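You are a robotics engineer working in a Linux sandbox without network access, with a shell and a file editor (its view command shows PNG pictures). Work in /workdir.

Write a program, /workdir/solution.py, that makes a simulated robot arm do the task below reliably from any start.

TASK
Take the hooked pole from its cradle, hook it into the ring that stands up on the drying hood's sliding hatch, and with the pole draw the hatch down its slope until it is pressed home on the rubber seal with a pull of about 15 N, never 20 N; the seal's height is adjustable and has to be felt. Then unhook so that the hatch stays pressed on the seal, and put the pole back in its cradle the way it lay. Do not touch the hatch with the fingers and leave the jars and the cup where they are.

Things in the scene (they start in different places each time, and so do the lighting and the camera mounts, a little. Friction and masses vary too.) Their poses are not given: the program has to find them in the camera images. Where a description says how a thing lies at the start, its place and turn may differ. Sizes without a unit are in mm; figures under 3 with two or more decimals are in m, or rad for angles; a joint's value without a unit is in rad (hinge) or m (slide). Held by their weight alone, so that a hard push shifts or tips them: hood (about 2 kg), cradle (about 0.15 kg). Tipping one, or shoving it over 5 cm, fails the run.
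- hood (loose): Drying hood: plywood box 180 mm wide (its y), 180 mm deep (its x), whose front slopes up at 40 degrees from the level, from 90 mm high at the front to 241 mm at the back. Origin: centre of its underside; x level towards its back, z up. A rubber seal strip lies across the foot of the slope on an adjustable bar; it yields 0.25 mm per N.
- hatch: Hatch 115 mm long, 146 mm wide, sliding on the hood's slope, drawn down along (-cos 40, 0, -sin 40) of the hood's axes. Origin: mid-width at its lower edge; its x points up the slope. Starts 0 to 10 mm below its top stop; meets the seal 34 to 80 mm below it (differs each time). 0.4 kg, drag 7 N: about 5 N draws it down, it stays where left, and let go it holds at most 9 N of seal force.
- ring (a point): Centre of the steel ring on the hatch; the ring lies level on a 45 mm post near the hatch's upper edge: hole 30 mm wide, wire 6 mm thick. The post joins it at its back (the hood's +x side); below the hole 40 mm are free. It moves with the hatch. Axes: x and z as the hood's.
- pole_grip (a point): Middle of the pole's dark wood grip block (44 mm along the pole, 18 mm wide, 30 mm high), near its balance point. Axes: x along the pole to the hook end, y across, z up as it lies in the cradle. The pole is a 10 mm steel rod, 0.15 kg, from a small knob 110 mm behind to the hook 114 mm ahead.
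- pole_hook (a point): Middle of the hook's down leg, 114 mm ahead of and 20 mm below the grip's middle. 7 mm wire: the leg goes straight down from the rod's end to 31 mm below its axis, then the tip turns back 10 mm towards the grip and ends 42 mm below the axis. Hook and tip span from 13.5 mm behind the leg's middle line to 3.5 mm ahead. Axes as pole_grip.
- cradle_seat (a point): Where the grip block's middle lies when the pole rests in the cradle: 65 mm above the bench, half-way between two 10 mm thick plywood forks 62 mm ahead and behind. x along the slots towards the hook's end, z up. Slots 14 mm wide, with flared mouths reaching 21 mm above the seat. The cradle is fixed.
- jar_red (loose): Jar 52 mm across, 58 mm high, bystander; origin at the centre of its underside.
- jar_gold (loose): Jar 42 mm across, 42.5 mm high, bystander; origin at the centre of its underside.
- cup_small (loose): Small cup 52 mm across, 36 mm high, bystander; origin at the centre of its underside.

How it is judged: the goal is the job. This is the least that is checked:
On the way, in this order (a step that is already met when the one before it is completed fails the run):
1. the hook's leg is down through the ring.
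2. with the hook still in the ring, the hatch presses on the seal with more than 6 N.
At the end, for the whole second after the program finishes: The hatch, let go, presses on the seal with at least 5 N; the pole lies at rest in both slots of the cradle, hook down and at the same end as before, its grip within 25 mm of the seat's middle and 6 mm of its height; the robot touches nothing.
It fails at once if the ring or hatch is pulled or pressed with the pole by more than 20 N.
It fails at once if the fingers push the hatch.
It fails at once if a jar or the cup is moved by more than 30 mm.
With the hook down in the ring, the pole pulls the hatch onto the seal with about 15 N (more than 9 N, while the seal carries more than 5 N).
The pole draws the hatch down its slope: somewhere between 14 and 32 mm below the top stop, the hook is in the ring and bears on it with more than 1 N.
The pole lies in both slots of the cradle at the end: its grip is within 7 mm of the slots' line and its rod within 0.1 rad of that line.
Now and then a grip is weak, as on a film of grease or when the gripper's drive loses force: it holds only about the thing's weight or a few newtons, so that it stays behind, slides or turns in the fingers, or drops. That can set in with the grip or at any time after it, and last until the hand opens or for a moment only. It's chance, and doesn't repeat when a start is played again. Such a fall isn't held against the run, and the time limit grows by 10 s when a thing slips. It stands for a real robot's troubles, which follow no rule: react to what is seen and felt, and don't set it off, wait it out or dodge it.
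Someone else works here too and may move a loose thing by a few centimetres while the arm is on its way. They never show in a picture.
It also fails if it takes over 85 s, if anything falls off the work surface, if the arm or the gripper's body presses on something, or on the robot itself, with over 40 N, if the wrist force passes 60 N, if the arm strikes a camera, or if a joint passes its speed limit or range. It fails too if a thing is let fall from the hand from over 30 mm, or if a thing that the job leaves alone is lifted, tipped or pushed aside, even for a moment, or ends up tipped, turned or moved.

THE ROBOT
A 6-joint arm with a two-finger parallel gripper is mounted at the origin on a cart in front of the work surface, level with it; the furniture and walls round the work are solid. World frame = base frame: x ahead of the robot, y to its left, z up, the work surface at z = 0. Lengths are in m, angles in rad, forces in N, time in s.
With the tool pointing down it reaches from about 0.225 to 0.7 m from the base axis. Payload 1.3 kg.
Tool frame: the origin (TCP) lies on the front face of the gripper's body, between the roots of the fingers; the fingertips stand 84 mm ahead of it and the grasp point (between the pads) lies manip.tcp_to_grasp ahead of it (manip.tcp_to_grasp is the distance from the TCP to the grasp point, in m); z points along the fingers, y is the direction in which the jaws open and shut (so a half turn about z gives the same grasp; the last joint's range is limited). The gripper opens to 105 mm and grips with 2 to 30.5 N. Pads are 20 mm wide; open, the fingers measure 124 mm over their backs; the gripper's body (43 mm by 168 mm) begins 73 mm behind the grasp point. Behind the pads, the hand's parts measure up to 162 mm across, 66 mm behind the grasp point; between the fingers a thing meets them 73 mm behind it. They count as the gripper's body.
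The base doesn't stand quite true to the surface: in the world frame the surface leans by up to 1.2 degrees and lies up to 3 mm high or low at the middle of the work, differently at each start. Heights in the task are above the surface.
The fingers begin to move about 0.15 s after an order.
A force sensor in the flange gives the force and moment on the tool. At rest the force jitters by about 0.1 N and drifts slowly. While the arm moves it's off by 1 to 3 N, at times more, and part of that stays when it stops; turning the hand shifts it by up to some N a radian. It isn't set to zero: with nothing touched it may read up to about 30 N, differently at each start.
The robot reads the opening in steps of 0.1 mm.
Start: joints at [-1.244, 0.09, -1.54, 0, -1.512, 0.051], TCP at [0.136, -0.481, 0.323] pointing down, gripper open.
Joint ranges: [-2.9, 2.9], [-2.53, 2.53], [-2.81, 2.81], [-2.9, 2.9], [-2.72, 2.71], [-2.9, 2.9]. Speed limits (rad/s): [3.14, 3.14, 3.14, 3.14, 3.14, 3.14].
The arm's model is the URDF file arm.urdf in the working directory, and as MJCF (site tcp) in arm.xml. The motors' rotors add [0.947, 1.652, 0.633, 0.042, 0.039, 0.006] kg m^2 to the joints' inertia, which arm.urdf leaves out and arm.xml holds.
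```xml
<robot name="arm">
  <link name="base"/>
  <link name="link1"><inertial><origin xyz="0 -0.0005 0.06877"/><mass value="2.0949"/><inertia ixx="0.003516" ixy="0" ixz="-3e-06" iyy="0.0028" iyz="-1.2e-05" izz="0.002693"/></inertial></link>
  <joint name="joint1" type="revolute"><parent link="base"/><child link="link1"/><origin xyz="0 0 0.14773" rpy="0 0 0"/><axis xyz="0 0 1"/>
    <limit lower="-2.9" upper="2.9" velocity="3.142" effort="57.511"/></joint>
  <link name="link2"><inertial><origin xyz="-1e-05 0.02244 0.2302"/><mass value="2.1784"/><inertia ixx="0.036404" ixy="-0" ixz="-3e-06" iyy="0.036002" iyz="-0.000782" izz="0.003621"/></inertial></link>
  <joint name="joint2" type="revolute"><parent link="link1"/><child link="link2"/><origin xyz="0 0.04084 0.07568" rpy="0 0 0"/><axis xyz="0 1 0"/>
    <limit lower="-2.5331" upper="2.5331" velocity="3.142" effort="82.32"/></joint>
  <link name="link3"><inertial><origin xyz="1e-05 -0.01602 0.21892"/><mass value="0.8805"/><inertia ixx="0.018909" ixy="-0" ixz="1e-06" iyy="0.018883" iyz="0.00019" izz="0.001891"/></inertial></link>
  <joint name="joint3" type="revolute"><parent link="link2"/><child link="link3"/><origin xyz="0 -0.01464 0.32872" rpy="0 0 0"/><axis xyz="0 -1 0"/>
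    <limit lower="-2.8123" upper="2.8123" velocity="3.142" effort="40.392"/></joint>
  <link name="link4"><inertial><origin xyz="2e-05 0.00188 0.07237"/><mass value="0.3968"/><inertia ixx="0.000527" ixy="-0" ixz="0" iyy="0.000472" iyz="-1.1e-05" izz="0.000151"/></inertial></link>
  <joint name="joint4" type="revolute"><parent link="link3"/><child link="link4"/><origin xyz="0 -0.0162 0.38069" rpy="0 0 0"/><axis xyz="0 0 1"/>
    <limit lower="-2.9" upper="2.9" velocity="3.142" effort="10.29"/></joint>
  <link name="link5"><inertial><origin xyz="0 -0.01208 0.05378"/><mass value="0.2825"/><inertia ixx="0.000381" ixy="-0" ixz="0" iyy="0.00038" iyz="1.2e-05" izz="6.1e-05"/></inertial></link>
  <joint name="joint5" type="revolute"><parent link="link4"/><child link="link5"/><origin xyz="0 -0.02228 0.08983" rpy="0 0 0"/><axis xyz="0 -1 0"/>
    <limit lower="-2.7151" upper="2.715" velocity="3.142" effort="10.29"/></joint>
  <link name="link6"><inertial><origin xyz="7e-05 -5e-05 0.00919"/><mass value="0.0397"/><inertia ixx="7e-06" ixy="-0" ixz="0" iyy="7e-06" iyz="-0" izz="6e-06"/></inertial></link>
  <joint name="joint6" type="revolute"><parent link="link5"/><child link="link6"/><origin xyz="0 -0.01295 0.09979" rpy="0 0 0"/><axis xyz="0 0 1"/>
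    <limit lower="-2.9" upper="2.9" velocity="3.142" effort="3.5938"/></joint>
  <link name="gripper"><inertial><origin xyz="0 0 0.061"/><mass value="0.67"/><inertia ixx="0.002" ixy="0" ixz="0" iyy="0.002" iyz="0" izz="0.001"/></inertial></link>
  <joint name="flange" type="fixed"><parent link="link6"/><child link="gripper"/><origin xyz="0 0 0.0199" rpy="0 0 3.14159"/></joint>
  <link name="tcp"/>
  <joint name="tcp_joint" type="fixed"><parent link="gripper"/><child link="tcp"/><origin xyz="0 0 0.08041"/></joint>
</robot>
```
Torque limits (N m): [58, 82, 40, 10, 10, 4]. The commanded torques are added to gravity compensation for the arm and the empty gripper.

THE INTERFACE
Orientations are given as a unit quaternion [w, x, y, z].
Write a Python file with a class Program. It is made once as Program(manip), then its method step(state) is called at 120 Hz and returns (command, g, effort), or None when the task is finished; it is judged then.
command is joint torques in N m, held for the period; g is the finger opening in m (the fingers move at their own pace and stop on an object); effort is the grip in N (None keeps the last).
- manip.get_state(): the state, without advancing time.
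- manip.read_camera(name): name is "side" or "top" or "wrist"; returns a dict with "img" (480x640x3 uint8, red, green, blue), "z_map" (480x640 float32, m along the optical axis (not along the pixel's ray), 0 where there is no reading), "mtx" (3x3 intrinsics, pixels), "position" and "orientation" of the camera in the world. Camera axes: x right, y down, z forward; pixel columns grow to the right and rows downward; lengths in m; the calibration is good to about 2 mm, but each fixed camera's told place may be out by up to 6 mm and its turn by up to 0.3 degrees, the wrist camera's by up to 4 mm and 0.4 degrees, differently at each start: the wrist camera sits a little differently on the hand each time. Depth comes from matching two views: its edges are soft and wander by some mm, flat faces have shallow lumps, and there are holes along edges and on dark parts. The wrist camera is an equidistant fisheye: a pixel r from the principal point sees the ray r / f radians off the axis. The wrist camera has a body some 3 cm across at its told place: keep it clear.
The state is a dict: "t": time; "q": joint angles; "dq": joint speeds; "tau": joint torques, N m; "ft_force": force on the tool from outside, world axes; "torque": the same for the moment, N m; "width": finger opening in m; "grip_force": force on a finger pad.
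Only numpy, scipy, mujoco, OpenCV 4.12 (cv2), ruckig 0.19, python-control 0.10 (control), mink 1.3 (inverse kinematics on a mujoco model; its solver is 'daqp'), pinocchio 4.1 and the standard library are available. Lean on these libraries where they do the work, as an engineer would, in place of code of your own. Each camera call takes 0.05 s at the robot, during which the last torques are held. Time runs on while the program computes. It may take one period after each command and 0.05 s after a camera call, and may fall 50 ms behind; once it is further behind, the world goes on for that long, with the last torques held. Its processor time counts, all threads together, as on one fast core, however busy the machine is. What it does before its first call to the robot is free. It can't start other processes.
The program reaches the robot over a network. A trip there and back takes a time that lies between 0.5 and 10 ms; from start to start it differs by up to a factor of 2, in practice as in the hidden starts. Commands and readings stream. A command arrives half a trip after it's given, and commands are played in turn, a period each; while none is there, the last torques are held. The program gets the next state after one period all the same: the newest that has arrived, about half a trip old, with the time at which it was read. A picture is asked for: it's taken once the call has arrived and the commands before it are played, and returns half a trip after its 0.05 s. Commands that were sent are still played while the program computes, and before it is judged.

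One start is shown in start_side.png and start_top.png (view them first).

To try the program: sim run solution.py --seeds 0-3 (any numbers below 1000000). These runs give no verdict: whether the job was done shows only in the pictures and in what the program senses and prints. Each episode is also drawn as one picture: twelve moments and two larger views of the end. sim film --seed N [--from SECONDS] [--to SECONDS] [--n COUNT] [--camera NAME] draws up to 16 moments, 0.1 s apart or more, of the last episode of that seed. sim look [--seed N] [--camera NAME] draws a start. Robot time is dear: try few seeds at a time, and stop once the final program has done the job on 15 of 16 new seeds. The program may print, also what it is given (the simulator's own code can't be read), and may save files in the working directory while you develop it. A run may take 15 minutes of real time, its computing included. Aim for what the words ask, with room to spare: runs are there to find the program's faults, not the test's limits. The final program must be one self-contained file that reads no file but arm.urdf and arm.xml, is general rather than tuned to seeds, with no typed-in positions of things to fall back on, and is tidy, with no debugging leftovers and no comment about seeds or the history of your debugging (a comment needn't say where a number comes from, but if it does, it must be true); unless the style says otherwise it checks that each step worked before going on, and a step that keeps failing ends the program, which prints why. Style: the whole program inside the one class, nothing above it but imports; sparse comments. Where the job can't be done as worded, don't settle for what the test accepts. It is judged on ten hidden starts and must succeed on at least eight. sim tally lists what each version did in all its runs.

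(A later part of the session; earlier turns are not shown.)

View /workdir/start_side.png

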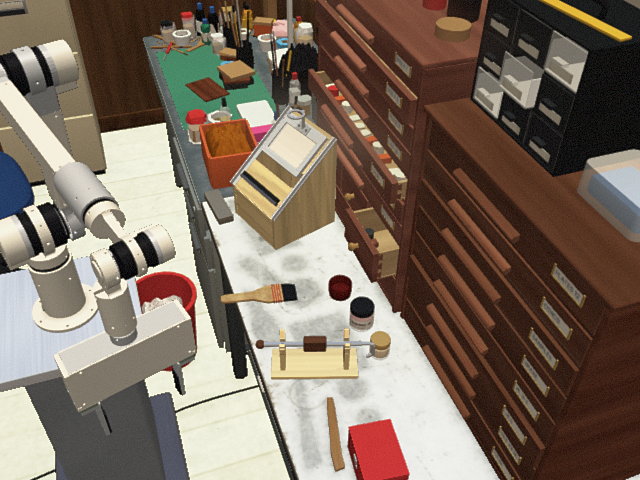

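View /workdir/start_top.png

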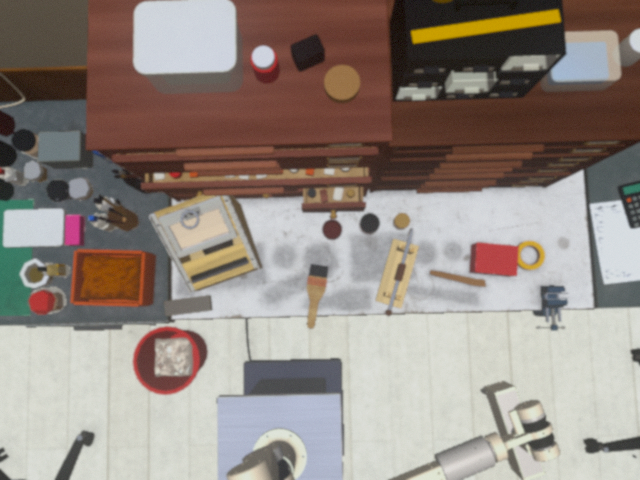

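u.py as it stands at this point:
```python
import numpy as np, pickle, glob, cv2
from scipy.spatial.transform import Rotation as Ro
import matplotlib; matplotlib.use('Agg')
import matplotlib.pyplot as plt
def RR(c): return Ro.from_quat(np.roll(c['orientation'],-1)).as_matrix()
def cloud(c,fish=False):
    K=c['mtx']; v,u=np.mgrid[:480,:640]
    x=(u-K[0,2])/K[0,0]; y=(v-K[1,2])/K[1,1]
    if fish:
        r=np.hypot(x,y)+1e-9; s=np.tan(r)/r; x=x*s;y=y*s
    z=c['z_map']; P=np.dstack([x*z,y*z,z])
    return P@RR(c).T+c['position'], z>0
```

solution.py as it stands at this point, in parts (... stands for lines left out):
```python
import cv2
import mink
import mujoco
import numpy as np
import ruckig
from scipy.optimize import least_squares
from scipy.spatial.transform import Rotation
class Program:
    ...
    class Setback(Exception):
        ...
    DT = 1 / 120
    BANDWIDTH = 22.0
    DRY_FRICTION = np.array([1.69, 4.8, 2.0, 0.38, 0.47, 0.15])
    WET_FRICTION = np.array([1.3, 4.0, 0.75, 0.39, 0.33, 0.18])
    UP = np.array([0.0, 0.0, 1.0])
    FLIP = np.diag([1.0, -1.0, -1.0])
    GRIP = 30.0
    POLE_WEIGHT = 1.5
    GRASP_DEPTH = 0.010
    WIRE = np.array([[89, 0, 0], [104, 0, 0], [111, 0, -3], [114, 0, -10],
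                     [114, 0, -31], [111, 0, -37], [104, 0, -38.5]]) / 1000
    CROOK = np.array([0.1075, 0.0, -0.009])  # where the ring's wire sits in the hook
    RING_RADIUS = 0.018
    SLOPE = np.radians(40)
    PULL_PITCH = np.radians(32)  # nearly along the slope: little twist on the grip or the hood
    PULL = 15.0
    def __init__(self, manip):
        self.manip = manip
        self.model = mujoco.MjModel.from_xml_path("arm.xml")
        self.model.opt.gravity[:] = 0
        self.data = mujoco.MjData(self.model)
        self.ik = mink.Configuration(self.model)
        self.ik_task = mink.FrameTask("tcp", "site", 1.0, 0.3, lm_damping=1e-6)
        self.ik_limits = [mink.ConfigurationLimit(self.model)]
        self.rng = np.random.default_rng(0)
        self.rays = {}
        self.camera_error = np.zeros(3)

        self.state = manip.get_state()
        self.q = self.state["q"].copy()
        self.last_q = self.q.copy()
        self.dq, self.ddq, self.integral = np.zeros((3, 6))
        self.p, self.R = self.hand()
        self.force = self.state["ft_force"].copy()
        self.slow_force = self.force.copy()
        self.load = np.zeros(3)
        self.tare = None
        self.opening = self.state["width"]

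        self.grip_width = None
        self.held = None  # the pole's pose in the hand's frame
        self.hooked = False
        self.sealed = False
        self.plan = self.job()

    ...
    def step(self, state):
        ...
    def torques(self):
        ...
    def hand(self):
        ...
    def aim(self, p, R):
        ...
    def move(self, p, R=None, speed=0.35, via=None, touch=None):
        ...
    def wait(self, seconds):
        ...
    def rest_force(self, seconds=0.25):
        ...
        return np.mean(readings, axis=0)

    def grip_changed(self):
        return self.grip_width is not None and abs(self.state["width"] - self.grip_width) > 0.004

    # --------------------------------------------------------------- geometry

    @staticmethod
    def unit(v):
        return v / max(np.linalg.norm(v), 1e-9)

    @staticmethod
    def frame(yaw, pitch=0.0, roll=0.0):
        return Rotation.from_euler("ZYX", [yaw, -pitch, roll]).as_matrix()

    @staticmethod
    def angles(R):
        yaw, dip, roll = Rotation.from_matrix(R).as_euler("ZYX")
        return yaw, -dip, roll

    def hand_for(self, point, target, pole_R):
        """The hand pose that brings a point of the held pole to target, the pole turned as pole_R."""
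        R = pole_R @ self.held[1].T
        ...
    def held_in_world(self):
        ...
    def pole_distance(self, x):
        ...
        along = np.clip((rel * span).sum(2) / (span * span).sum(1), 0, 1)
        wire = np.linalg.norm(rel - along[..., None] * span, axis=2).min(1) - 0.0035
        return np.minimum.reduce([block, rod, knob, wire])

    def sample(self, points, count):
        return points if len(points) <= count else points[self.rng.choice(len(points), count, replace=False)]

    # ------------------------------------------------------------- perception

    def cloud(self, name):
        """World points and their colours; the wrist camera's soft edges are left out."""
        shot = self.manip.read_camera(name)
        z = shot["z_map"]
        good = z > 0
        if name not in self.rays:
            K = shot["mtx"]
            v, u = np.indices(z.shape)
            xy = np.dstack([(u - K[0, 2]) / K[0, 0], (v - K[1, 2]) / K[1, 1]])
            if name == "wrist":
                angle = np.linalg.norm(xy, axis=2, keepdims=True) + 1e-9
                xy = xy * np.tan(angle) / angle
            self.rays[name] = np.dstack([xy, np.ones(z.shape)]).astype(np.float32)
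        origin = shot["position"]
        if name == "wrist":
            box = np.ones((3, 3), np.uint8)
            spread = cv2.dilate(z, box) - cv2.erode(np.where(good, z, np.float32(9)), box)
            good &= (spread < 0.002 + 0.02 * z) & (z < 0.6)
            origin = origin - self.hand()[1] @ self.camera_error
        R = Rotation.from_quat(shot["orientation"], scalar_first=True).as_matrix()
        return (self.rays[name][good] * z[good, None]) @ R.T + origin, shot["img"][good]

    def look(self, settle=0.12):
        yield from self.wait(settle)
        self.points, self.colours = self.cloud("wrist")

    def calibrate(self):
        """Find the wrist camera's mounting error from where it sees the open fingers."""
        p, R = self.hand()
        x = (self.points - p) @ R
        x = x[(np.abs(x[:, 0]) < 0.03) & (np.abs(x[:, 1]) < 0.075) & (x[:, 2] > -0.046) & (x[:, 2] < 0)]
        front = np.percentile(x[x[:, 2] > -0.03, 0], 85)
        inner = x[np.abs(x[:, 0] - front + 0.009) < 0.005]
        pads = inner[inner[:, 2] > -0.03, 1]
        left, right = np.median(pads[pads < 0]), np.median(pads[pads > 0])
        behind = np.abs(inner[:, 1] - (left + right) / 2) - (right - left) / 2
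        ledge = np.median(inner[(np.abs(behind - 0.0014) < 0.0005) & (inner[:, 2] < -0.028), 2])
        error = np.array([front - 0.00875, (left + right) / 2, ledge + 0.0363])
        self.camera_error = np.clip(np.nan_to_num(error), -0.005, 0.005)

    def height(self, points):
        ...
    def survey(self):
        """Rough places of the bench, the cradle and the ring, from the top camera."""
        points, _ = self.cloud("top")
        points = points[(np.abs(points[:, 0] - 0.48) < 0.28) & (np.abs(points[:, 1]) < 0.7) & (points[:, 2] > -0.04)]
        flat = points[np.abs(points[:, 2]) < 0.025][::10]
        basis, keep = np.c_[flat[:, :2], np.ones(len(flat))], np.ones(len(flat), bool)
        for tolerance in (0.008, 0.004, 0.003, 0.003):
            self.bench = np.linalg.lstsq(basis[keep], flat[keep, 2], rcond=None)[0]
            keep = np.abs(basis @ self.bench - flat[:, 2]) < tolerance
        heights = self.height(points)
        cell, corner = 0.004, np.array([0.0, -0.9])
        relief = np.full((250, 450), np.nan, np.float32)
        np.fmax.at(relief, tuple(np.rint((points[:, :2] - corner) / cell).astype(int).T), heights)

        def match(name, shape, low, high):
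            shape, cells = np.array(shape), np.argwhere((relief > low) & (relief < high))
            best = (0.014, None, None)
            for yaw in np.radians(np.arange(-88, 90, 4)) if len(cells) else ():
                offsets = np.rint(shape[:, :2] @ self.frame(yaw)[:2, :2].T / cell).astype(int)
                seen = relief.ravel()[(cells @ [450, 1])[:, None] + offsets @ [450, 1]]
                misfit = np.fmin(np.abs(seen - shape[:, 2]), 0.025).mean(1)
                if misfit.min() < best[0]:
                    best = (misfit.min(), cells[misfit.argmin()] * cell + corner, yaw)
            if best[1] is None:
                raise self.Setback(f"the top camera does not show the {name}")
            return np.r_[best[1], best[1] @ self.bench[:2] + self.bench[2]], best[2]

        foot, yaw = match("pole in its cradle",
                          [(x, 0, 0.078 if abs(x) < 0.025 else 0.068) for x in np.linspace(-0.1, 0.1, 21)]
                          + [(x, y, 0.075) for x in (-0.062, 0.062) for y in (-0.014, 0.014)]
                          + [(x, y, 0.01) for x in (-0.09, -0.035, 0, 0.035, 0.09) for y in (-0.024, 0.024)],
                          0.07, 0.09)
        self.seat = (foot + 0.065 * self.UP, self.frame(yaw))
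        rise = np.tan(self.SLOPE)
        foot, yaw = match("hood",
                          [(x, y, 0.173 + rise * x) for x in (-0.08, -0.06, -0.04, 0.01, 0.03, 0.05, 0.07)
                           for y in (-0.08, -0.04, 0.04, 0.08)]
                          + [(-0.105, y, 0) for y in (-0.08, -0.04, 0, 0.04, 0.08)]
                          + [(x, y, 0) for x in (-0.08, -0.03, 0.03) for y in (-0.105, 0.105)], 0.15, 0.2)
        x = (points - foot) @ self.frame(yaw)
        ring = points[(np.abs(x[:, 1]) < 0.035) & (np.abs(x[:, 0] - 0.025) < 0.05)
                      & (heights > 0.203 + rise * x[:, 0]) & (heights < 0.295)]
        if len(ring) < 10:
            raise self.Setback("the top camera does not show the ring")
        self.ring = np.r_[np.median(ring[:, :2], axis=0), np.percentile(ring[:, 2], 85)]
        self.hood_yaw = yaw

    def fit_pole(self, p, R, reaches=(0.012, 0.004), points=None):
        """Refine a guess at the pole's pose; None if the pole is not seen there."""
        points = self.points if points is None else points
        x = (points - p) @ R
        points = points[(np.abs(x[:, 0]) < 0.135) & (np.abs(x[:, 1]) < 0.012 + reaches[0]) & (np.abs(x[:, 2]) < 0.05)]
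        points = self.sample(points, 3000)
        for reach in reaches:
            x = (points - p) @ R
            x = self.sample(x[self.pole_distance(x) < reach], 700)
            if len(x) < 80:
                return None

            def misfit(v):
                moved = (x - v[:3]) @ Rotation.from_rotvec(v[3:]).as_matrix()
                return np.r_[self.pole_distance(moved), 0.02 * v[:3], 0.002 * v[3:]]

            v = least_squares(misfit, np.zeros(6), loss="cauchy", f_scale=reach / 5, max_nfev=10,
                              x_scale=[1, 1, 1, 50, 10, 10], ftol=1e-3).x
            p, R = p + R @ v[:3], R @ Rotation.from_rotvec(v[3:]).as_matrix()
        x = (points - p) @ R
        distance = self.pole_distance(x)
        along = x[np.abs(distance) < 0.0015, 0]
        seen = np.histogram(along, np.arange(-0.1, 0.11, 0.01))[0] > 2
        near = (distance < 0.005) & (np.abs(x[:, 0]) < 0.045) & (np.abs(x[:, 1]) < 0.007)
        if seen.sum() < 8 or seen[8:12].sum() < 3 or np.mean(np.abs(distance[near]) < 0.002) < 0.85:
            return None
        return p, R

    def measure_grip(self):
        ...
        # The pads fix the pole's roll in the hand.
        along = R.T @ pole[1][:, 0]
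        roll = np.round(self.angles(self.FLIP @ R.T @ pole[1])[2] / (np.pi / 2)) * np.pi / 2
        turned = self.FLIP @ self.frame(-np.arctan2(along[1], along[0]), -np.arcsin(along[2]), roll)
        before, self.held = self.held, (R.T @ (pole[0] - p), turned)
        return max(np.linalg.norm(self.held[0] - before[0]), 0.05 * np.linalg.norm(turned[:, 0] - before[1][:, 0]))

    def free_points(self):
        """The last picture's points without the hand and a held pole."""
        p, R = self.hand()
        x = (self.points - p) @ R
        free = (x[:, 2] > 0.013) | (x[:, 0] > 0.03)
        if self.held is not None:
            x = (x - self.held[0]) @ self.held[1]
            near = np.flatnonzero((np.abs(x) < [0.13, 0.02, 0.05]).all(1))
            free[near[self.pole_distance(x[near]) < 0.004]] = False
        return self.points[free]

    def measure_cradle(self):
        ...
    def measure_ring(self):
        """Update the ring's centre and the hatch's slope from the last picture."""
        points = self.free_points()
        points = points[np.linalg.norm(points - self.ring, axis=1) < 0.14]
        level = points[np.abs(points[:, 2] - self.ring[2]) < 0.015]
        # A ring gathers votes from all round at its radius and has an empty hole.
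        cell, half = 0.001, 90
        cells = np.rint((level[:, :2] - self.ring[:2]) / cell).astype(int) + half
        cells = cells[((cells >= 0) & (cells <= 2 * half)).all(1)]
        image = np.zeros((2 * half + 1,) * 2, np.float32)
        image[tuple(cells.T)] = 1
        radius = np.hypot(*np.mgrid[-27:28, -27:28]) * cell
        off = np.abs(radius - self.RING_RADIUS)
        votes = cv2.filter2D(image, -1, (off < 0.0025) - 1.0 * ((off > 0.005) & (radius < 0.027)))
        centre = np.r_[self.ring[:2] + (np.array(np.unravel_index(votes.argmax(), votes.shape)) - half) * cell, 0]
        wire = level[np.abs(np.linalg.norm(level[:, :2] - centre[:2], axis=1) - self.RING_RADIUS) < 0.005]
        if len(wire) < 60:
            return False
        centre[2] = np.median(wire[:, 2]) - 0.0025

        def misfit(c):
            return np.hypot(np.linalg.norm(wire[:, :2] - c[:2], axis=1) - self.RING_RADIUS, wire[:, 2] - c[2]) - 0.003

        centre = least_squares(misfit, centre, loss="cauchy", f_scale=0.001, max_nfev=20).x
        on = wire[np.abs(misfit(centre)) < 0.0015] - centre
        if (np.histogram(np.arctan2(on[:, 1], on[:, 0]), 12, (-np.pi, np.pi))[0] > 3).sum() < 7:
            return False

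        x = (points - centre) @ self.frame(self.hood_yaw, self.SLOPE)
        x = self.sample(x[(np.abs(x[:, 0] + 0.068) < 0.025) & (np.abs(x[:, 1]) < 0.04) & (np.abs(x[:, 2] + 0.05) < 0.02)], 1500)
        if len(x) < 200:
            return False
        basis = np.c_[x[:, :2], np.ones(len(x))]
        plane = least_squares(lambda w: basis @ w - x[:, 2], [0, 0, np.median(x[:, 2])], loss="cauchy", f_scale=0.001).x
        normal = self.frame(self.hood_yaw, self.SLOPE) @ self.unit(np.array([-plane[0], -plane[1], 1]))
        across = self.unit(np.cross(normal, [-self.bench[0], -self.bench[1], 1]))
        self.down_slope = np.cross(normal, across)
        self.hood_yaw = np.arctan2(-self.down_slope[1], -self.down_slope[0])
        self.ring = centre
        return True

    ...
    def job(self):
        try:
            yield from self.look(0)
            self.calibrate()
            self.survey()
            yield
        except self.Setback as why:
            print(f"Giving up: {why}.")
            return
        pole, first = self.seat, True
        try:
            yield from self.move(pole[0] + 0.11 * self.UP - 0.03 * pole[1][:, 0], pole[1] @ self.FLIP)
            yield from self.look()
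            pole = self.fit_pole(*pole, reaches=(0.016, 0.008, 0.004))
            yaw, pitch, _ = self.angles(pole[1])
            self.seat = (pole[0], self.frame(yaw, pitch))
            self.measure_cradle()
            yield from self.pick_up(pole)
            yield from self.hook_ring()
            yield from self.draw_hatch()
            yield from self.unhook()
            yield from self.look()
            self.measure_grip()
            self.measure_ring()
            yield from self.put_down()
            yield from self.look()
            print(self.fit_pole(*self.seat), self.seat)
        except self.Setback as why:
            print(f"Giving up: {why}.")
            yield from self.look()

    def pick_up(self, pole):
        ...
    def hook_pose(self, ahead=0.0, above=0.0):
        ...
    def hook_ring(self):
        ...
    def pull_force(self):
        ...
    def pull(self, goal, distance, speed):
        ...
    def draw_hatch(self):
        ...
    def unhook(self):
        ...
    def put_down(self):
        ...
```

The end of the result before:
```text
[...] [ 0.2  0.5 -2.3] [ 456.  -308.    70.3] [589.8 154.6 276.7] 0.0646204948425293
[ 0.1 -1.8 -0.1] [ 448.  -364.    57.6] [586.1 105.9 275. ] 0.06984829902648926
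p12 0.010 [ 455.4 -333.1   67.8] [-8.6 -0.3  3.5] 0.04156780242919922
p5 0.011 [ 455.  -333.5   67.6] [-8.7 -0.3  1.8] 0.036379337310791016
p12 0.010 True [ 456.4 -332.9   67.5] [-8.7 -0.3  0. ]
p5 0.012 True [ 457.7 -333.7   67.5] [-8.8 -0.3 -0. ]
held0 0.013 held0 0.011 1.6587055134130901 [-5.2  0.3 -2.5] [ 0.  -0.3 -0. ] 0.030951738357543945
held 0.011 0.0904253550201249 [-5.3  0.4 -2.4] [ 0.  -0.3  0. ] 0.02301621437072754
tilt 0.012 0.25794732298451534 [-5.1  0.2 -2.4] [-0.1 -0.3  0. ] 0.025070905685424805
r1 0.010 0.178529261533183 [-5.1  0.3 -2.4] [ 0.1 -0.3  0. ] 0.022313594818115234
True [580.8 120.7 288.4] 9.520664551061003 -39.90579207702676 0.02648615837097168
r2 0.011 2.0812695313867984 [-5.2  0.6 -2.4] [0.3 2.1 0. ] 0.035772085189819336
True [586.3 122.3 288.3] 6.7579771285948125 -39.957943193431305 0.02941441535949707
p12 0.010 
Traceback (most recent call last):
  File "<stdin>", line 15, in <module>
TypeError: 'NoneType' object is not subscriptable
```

```bash
cd /workdir; cat > t1.py <<'E'
from u import *
import solution,time
class M:
    tcp_to_grasp=.0728
    def get_state(s): return o['st']
    def read_camera(s,c): return dict(o[c])
np.set_printoptions(precision=1,suppress=True)
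fig,a=plt.subplots(3,2,figsize=(20,16))
for i,(f,g) in enumerate(zip(sorted(glob.glob('d/e_*')),(3,2))):
    o=pickle.load(open(sorted(glob.glob('d/g_*'))[g],'rb')); p=solution.Program(M()); p.step(o['st'])
    log,pics=pickle.load(open(f,'rb'))
    def see(n):
        o['wrist']=pics[n]; p.state=pics[n]['st']; list(p.look(0))
    for n in ('r1','r2'):
        see(n);W=p.points;k=(W[:,0]>.43)&(W[:,0]<.68)&(W[:,2]>.08)&(W[:,2]<.295)&(abs(W[:,1]-p.ring[1])<.12)
        a[0,i].plot(W[k,0],W[k,1],'.',ms=.5)
        k&=abs(W[:,1]-p.ring[1])<.03; a[1,i].plot(W[k,0],W[k,2],'.',ms=.5)
    see('p12');x=(p.points-p.seat[0])@p.seat[1];k=(abs(x[:,1])<.012)&(abs(x[:,0])<.13)&(abs(x[:,2])<.03);a[2,i].plot(x[k,0],x[k,2],'.',ms=1)
for x in a.flat:x.set_aspect(1);x.grid()
plt.tight_layout();plt.savefig('b.png',dpi=90)
E
python3 t1.py
```

View /workdir/b.png

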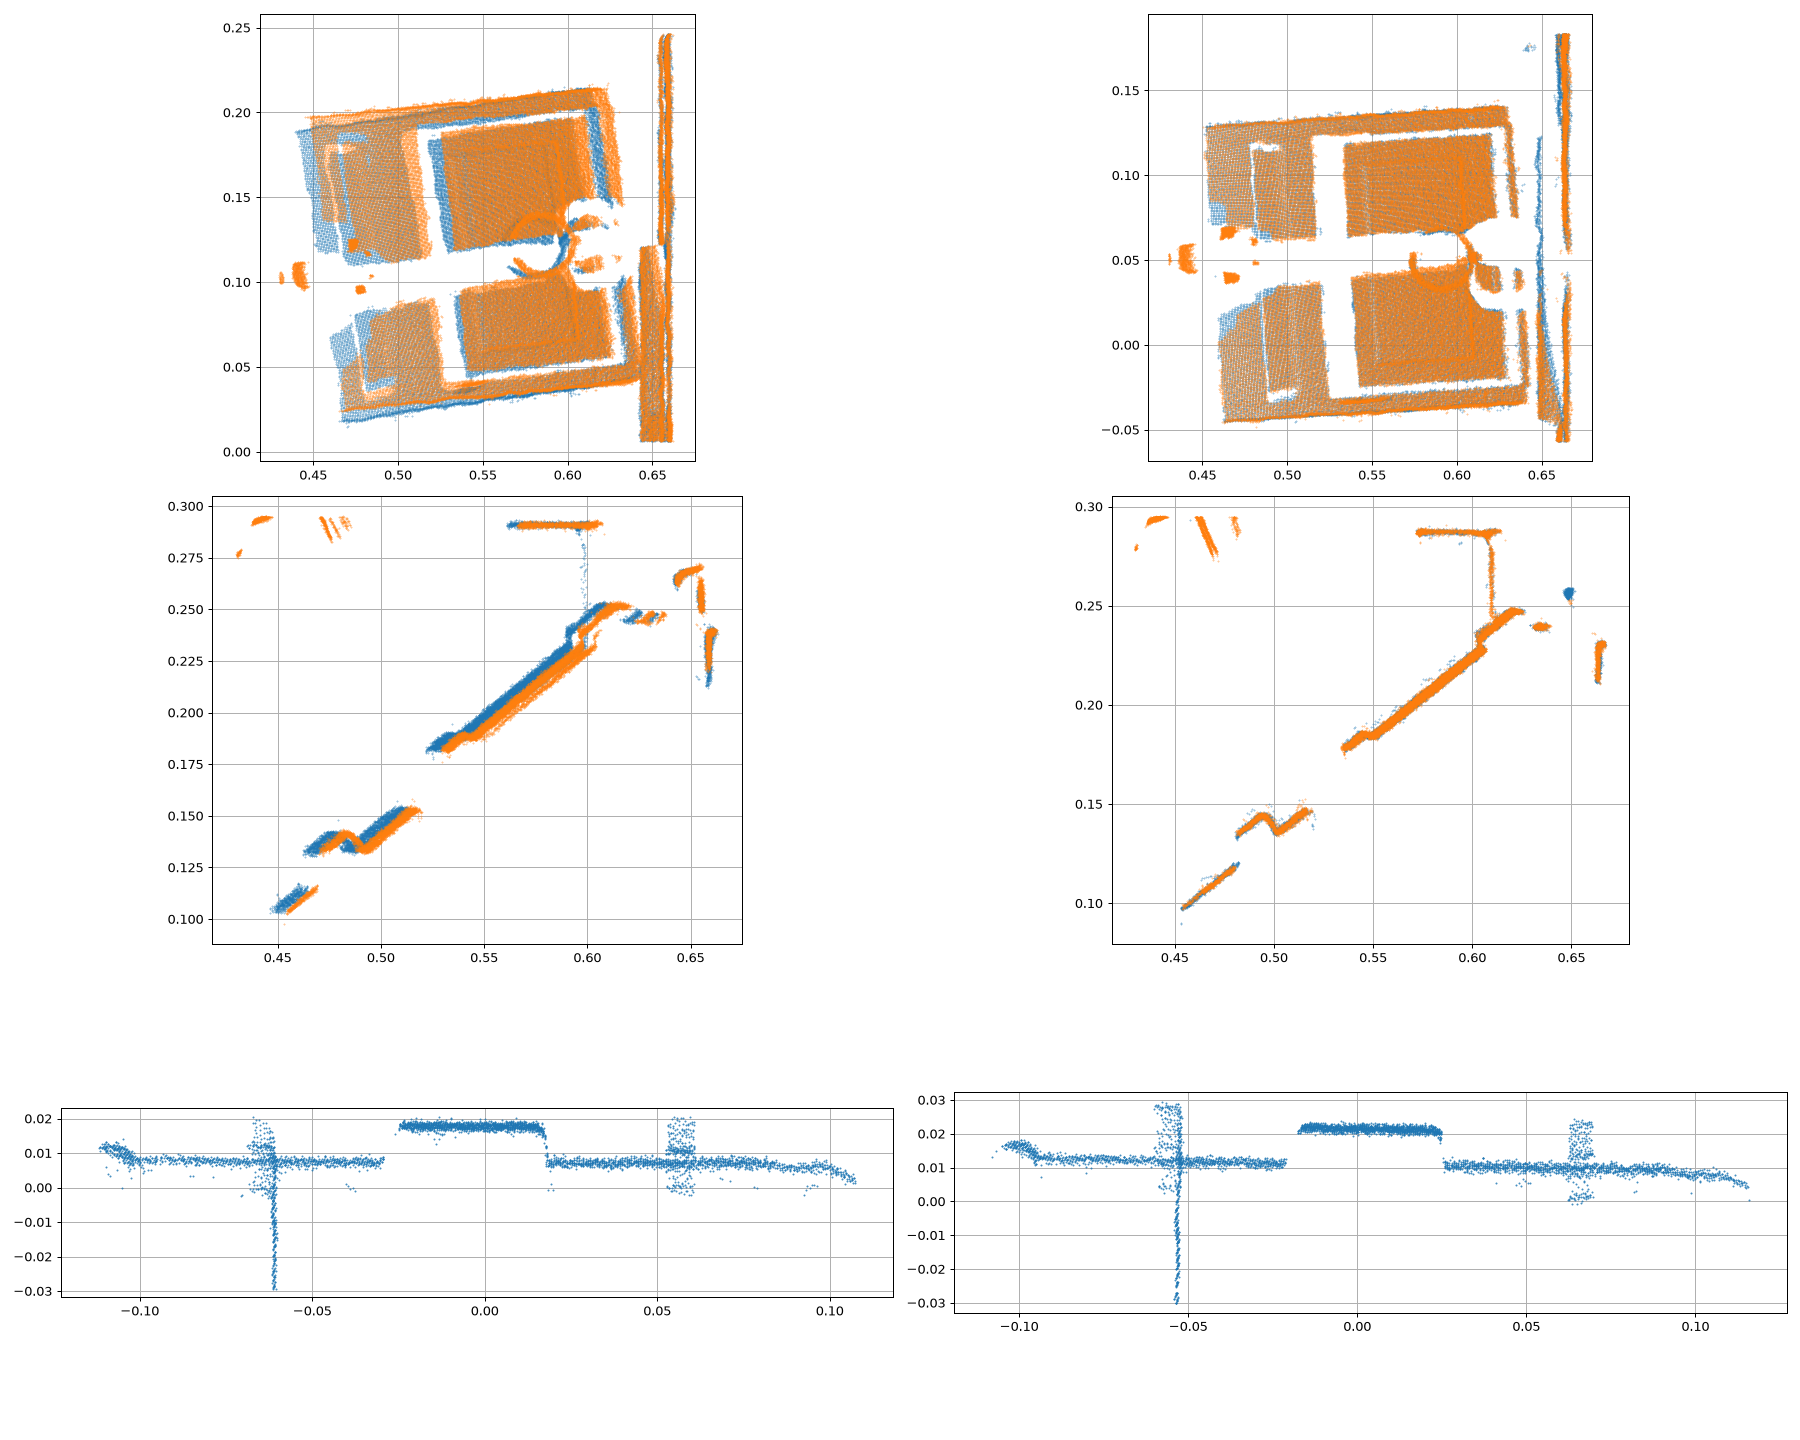

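```bash
cd /workdir; cat > t2.py <<'E'
from u import *
import solution,time
class M:
    tcp_to_grasp=.0728
    def get_state(s): return o['st']
    def read_camera(s,c): return dict(o[c])
np.set_printoptions(precision=1,suppress=True)
for i,(f,g) in enumerate(zip(sorted(glob.glob('d/e_*')),(3,2))):
    o=pickle.load(open(sorted(glob.glob('d/g_*'))[g],'rb')); p=solution.Program(M()); p.step(o['st'])
    log,pics=pickle.load(open(f,'rb'))
    o['wrist']=pics['p12']; p.state=pics['p12']['st']; list(p.look(0))
    rng=np.random.default_rng(0);t=time.time()
    for k in range(14):
        d=rng.uniform(-1,1,4)*[.008,.006,.004,.06]*(k>0)
        r=p.fit_pole(p.seat[0]+d[:3],p.seat[1]@p.frame(d[3]),reaches=(.016,.008,.004))
        print(d*1e3,None if r is None else (r[0]*1e3,np.degrees(p.angles(r[1]))))
    print((time.time()-t)/14)
E
python3 t2.py
```

```text
[ 0. -0. -0. -0.] (array([ 455.4, -333.1,   67.8]), array([-8.6, -0.3,  3.5]))
[ 5.   5.   0.9 27.5] (array([ 455.7, -333.1,   67.9]), array([-8.6, -0.2,  4.2]))
[  0.7   5.2   2.5 -59.7] (array([ 455.2, -333.1,   67.9]), array([-8.7, -0.2,  4.7]))
[  5.7  -5.6   1.8 -38.9] (array([ 455.5, -333.1,   67.9]), array([-8.5, -0.3,  1.9]))
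[ 5.8  0.5 -1.6 -9.3] (array([ 455.6, -333.3,   67.9]), array([-8.6, -0.3,  4.6]))
[-7.5 -4.5  1.4 17.7] (array([ 455.7, -333.2,   67.8]), array([-8.6, -0.2,  2.8]))
[ 1.8 -1.4  4.  57.7] (array([ 455.7, -333.1,   67.8]), array([-8.7, -0.2,  4.9]))
[  3.    1.8   1.5 -13.3] (array([ 455.6, -333.2,   67.9]), array([-8.7, -0.2,  4.8]))
[ -5.8   2.7   0.2 -22.8] (array([ 455.3, -333.1,   67.9]), array([-8.6, -0.3,  4.4]))
[ -0.2   4.7   3.5 -17.1] (array([ 455.2, -333.1,   67.9]), array([-8.6, -0.3,  3.2]))
[  1.1  -2.1   0.8 -19.5] (array([ 455.5, -333.3,   67.9]), array([-8.4, -0.3,  3.5]))
[-1.7  4.7 -2.2 14.8] (array([ 455.8, -333.1,   67.8]), array([-8.5, -0.3,  3.7]))
[ -6.7   4.    2.3 -31.3] (array([ 455.4, -333. ,   67.9]), array([-8.6, -0.2,  4.4]))
[  6.   -5.3  -1.3 -42. ] None
0.04361801488058908
[ 0. -0. -0. -0.] None
[ 5.   5.   0.9 27.5] None
[  0.7   5.2   2.5 -59.7] None
[  5.7  -5.6   1.8 -38.9] None
[ 5.8  0.5 -1.6 -9.3] (array([ 458. , -305.4,   68.1]), array([-14.6,  -1.1,  -3.7]))
[-7.5 -4.5  1.4 17.7] None
[ 1.8 -1.4  4.  57.7] (array([ 457.9, -305.7,   68.1]), array([-14.6,  -1.1,  -0.6]))
[  3.    1.8   1.5 -13.3] (array([ 458.3, -305.6,   68.1]), array([-14.7,  -1.1,  -3.3]))
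[ -5.8   2.7   0.2 -22.8] (array([ 457.5, -305.3,   68.2]), array([-14.6,  -1.1,  -2.8]))
[ -0.2   4.7   3.5 -17.1] (array([ 457.6, -305.3,   68.1]), array([-14.7,  -1.1,  -3. ]))
[  1.1  -2.1   0.8 -19.5] (array([ 457.9, -305.6,   68.1]), array([-14.7,  -1.2,  -2. ]))
[-1.7  4.7 -2.2 14.8] (array([ 458.3, -305.5,   68.1]), array([-14.6,  -1.1,  -1.5]))
[ -6.7   4.    2.3 -31.3] (array([ 458.3, -305.8,   68.1]), array([-14.7,  -1.1,   1.6]))
[  6.   -5.3  -1.3 -42. ] (array([ 458.2, -305.7,   68.1]), array([-14.6,  -1.1,   2.1]))
0.05313849449157715
```

```bash
cd /workdir; python3 - <<'E'
s=open('solution.py').read()
a=s.index('    def fit_pole('); b=s.index('    def free_points(')
s=s[:a]+'''    def find_pole(self, region, guess=None):
        """The pole's pose among the last picture's points in region, or None."""
        points = self.thinned(self.points[region])
        core = self.thinned(self.points[region & self.rodlike])
        core = core + 0.004 * (core - self.eye) / np.linalg.norm(core - self.eye, axis=1, keepdims=True)
        for _ in range(2 if guess else 6):
            if len(core) < 40:
                break
            # The rod is the straight line through the most thin, steel-coloured points.
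            a, b = core[self.rng.integers(len(core), size=(2, 3000))]
            span = np.linalg.norm(b - a, axis=1)
            usable = np.flatnonzero((span > 0.035) & (span < 0.2))[:200]
            if not len(usable):
                break
            middles, axes = (a + b)[usable] / 2, (b - a)[usable] / span[usable, None]
            rel = self.sample(core, 1200) - middles[:, None]
            along = np.einsum("lpi,li->lp", rel, axes)
            best = (((rel * rel).sum(2) - along**2 < 0.0045**2) & (np.abs(along) < 0.15)).sum(1).argmax()
            centre, axis = middles[best], axes[best]
            for _ in range(3):
                on = (np.linalg.norm(np.cross(core - centre, axis), axis=1) < 0.0055) & (np.abs((core - centre) @ axis) < 0.2)
                centre = core[on].mean(0)
                axis = np.linalg.eigh(np.cov(core[on].T))[1][:, 2]
            pole = self.fit_pole(points, centre, axis, guess)
            if pole:
                return pole
            core = core[~on]
        return None

    def fit_pole(self, points, centre, axis, guess):
        """Fit the whole pole round a rod's line; None if it does not match."""
        if guess:
            axis = axis * np.sign(axis @ guess[1][:, 0])
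        side = self.unit(np.cross(self.eye - centre, axis))
        R = np.column_stack([axis, side, np.cross(axis, side)])
        x = (points - centre) @ R
        x = x[(np.hypot(x[:, 1], x[:, 2]) < 0.044) & (np.abs(x[:, 0]) < 0.22)]
        ridge = x[(np.abs(x[:, 1]) < 0.004) & (x[:, 2] > 0) & (x[:, 2] < 0.019)]
        bins = np.arange(-0.13, 0.131, 0.002)
        raised = np.sign(np.histogram(ridge[:, 0], bins, weights=np.sign(ridge[:, 2] - 0.0072))[0])
        shift = bins[np.convolve(raised, np.r_[-np.ones(4), np.ones(22), -np.ones(4)], "same").argmax()]
        p, x = centre + shift * axis, x - [shift, 0, 0]
        x = x[(np.abs(x[:, 0]) < 0.12) & ((np.hypot(x[:, 1], x[:, 2]) < 0.019) | (np.abs(x[:, 0]) > 0.095))]

        def agreement(turn):
            distance = self.pole_distance(x @ turn)
            return np.exp(-(distance / 0.0017)**2).sum() - (distance < -0.003).sum()

        if guess:
            turns = [self.frame(0, 0, self.angles(R.T @ guess[1])[2] + roll) for roll in np.radians(np.arange(-15, 16, 15))]
        else:
            turns = [self.frame(yaw, 0, roll) for yaw in (0, np.pi) for roll in np.radians(np.arange(0, 360, 12))]
        turn = max(turns, key=agreement)
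        R, x = R @ turn, x @ turn
        near = x[self.pole_distance(x) < 0.004]
        if len(near) < 80:
            return None

        def misfit(v):
            moved = (near - v[:3]) @ Rotation.from_rotvec(v[3:]).as_matrix()
            return np.r_[self.pole_distance(moved), 0.1 * v[:3], 0.002 * v[3:]]

        v = least_squares(misfit, np.zeros(6), loss="cauchy", f_scale=0.001, max_nfev=12,
                          x_scale=[1, 1, 1, 50, 10, 10], ftol=1e-3).x
        turn = Rotation.from_rotvec(v[3:]).as_matrix()
        x = (x - v[:3]) @ turn
        distance = self.pole_distance(x)
        seen = np.histogram(x[np.abs(distance) < 0.0015, 0], np.arange(-0.1, 0.11, 0.01))[0] > 2
        if seen.sum() < 8 or seen[8:12].sum() < 3 or (distance < -0.003).sum() > 0.04 * len(near):
            return None
        return p + R @ v[:3], R @ turn

    def pole_near(self, guess):
        x = (self.points - guess[0]) @ guess[1]
        return self.find_pole((np.abs(x) < [0.15, 0.03, 0.03]).all(1) & ~self.on_hand(), guess)

    def on_hand(self):
        p, R = self.hand()
        x = (self.points - p) @ R
        beside = np.abs(x[:, 1]) - self.state["width"] / 2
        fingers = (np.abs(x[:, 0]) < 0.013) & (x[:, 2] < 0.014) & (beside > -0.002) & (beside < 0.014)
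        return fingers | ((np.abs(x[:, 0]) < 0.035) & (x[:, 2] < -0.06))

    def measure_grip(self):
        """Update the pole's pose in the hand from the last picture; returns how far it has shifted."""
        p, R = self.hand()
        x = (self.points - p) @ R
        region = (np.abs(x[:, 1]) < 0.017) & (np.linalg.norm(x, axis=1) < 0.16) & ~self.on_hand()
        pole = self.find_pole(region, self.held_in_world())
        if pole is None or np.linalg.norm(pole[0] - p) > 0.04:
            raise self.Setback("the pole is not seen in the hand")
        # The pads fix the pole's roll in the hand.
        along = R.T @ pole[1][:, 0]
        roll = np.round(self.angles(self.FLIP @ self.held[1])[2] / (np.pi / 2)) * np.pi / 2
        turned = self.FLIP @ self.frame(-np.arctan2(along[1], along[0]), -np.arcsin(along[2]), roll)
        before, self.held = self.held, (R.T @ (pole[0] - p), turned)
        return max(np.linalg.norm(self.held[0] - before[0]), 0.05 * np.linalg.norm(turned[:, 0] - before[1][:, 0]))

'''+s[b:]
a=s.index('    def cloud('); b=s.index('    def calibrate(')
s=s[:a]+'''    def unproject(self, shot, good, fisheye):
        K = shot["mtx"]
        v, u = np.nonzero(good)
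        xy = np.column_stack([(u - K[0, 2]) / K[0, 0], (v - K[1, 2]) / K[1, 1]])
        if fisheye:
            angle = np.hypot(*xy.T)[:, None] + 1e-9
            xy = xy * np.tan(angle) / angle
        R = Rotation.from_quat(shot["orientation"], scalar_first=True).as_matrix()
        return (np.c_[xy, np.ones(len(xy))] * shot["z_map"][good, None]) @ R.T + shot["position"]

    def look(self, settle=0.12):
        """Take a wrist picture and keep its points, less the soft edges."""
        yield from self.wait(settle)
        shot = self.manip.read_camera("wrist")
        z, box = shot["z_map"], np.ones((3, 3), np.uint8)
        spread = cv2.dilate(z, box) - cv2.erode(np.where(z > 0, z, np.float32(9)), box)
        good = (z > 0) & (z < 0.5) & (spread < 0.002 + 0.02 * z)
        error = self.hand()[1] @ self.camera_error
        self.eye = shot["position"] - error
        self.points = self.unproject(shot, good, fisheye=True) - error
        thin = cv2.morphologyEx(z, cv2.MORPH_CLOSE, np.ones((45, 45), np.uint8)) - z > 0.005
        grey = cv2.cvtColor(shot["img"], cv2.COLOR_RGB2HSV)[..., 1] < 85
        self.rodlike = (thin & grey)[good]

'''+s[b:]
s=s.replace('''        points, _ = self.cloud("top")
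''','''        shot = self.manip.read_camera("top")
        points = self.unproject(shot, shot["z_map"] > 0, fisheye=False)
''').replace("        self.rays = {}\n","")
s=s.replace('''    # ------------------------------------------------------------- perception''','''    @staticmethod
    def thinned(points):
        """One point for each 2 mm cell."""
        cells = np.floor(points / 0.002).astype(np.int64) @ [1 << 24, 1 << 12, 1]
        return points[np.unique(cells, return_index=True)[1]]

    # ------------------------------------------------------------- perception''')
s=s.replace("self.fit_pole(*pole, reaches=(0.016, 0.008, 0.004))","self.pole_near(pole)").replace("self.fit_pole(*self.seat)","self.pole_near(self.seat)")
s=s.replace('''        free = (x[:, 2] > 0.013) | (x[:, 0] > 0.03)
''','''        free = ~self.on_hand()
''').replace("np.percentile(ring[:, 2], 85)]","np.percentile(ring[:, 2], 85) + 0.007]").replace("np.abs(points[:, 2] - self.ring[2]) < 0.015","np.abs(points[:, 2] - self.ring[2]) < 0.02")
open('solution.py','w').write(s)
E
cat > t2.py <<'E'
from u import *
import solution,time
class M:
    tcp_to_grasp=.0728
    def get_state(s): return o['st']
    def read_camera(s,c): return dict(o[c])
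np.set_printoptions(precision=1,suppress=True)
for i,(f,g) in enumerate(zip(sorted(glob.glob('d/e_*')),(3,2))):
    o=pickle.load(open(sorted(glob.glob('d/g_*'))[g],'rb')); p=solution.Program(M()); p.step(o['st'])
    log,pics=pickle.load(open(f,'rb'))
    def see(n):
        o['wrist']=pics[n]; p.state=pics[n]['st']; t=time.time(); list(p.look(0)); print(n,'%.3f'%(time.time()-t),end=' ')
    see('p12')
    rng=np.random.default_rng(0);t=time.time()
    for k in range(5):
        d=rng.uniform(-1,1,4)*[.008,.008,.006,.1]*(k>0)
        r=p.pole_near((p.seat[0]+d[:3],p.seat[1]@p.frame(d[3])))
        print(d*1e3,None if r is None else (r[0]*1e3,np.degrees(p.angles(r[1]))))
    print((time.time()-t)/5);t=time.time()
    pole=r=p.find_pole(~p.on_hand()&(p.points[:,2]>0.01));print('global',r[0]*1e3,np.degrees(p.angles(r[1])),time.time()-t)
    p.seat=(pole[0],p.frame(*p.angles(pole[1])[:2]))
    for n in('p12','p5'):
        see(n);print(p.measure_cradle(),p.seat[0]*1e3,np.degrees(p.angles(p.seat[1])))
    see('held0');h=p.hand();p.held=(h[1].T@(pole[0]-h[0]),h[1].T@pole[1])
    for n in ('held0','held','tilt','r1','r2'):
        see(n);t=time.time();print(p.measure_grip()*1e3,p.held[0]*1e3,np.degrees(p.angles(p.FLIP@p.held[1])),time.time()-t)
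        if n[0]=='r': t=time.time();print(p.measure_ring(),p.ring*1e3,np.degrees(p.hood_yaw),np.degrees(np.arcsin(p.down_slope[2])),time.time()-t)
E
OMP_NUM_THREADS=1 python3 t2.py
```

```text
p12 0.019 [ 0. -0. -0. -0.] (array([ 455.5, -332.9,   67.7]), array([-8.6, -0.2,  6.8]))
[ 5.   6.6  1.3 45.9] (array([ 455.5, -332.9,   67.7]), array([-8.6, -0.2,  6.8]))
[  0.7   7.    3.8 -99.5] (array([ 455.5, -332.9,   67.7]), array([-8.6, -0.2,  6.8]))
[  5.7  -7.5   2.8 -64.9] (array([ 455.5, -332.9,   67.7]), array([-8.6, -0.2,  6.8]))
[  5.8   0.7  -2.4 -15.5] (array([ 455.5, -332.9,   67.7]), array([-8.6, -0.2,  6.8]))
0.040478754043579104
global [ 455.5 -332.9   67.7] [-8.6 -0.2  7.1] 0.07054805755615234
p12 0.014 True [ 456.4 -332.9   67.7] [-8.7 -0.2 -0. ]
p5 0.015 True [ 457.7 -333.7   67.7] [-8.8 -0.2 -0. ]
held0 0.017 held0 0.020 1.422700034913873 [-5.1  0.1 -2.1] [-0.1 -0.  -0. ] 0.04873228073120117
held 0.015 0.24771911292720739 [-4.9  0.3 -2. ] [ 0. -0.  0.] 0.05015730857849121
tilt 0.016 0.18310709369111444 [-4.9  0.4 -2.2] [ 0.1 -0.1 -0. ] 0.05213618278503418
r1 0.015 0.038909680019360994 [-4.9  0.4 -2.2] [ 0.1 -0.1 -0. ] 0.042252540588378906
True [580.9 120.7 288.5] 9.4690837781574 -39.93419137109579 0.030762910842895508
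r2 0.015 2.0194989058517163 [-4.9  0.3 -2.2] [0.2 2.2 0. ] 0.04138660430908203
True [586.3 122.3 288.3] 6.997393734577552 -40.02114242612821 0.03368663787841797
p12 0.014 [ 0. -0. -0. -0.] (array([ 457.8, -305.5,   68.2]), array([-14.6,  -1.1,   5.4]))
[ 5.   6.6  1.3 45.9] (array([ 457.8, -305.5,   68.2]), array([-14.6,  -1.1,   5.4]))
[  0.7   7.    3.8 -99.5] (array([ 457.8, -305.5,   68.2]), array([-14.6,  -1.1,   5.4]))
[  5.7  -7.5   2.8 -64.9] (array([ 457.8, -305.5,   68.2]), array([-14.6,  -1.1,   5.4]))
[  5.8   0.7  -2.4 -15.5] (array([ 457.8, -305.5,   68.2]), array([-14.6,  -1.1,   5.4]))
0.04489665031433106
global [ 457.7 -305.5   68.2] [-14.6  -1.1   5.8] 0.06991958618164062
p12 0.014 True [ 460.  -306.    68.1] [-14.5  -1.1   0. ]
p5 0.017 True [ 461.  -306.1   68.1] [-14.8  -1.1  -0. ]
held0 0.016 held0 0.016 4.67936501128403 [ 2.9  0.2 -6.6] [ 0.5 -1.   0. ] 0.04274630546569824
held 0.017 0.08462075662130251 [ 2.8  0.2 -6.6] [ 0.5 -0.9 -0. ] 0.05950117111206055
tilt 0.018 0.1257429972447692 [ 2.7  0.1 -6.5] [ 0.5 -0.9  0. ] 0.03966999053955078
r1 0.015 0.1382538590997193 [ 2.9  0.1 -6.5] [ 0.5 -0.9  0. ] 0.03942465782165527
True [592.2  50.4 284.5] 3.776303979155813 -39.15121844553905 0.030435800552368164
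r2 0.015 0.16953927250307751 [ 2.8  0.  -6.6] [ 0.3 -0.8  0. ] 0.04875588417053223
True [592.5  50.5 284.6] 3.7140782554213803 -39.01470843931042 0.03284716606140137
```

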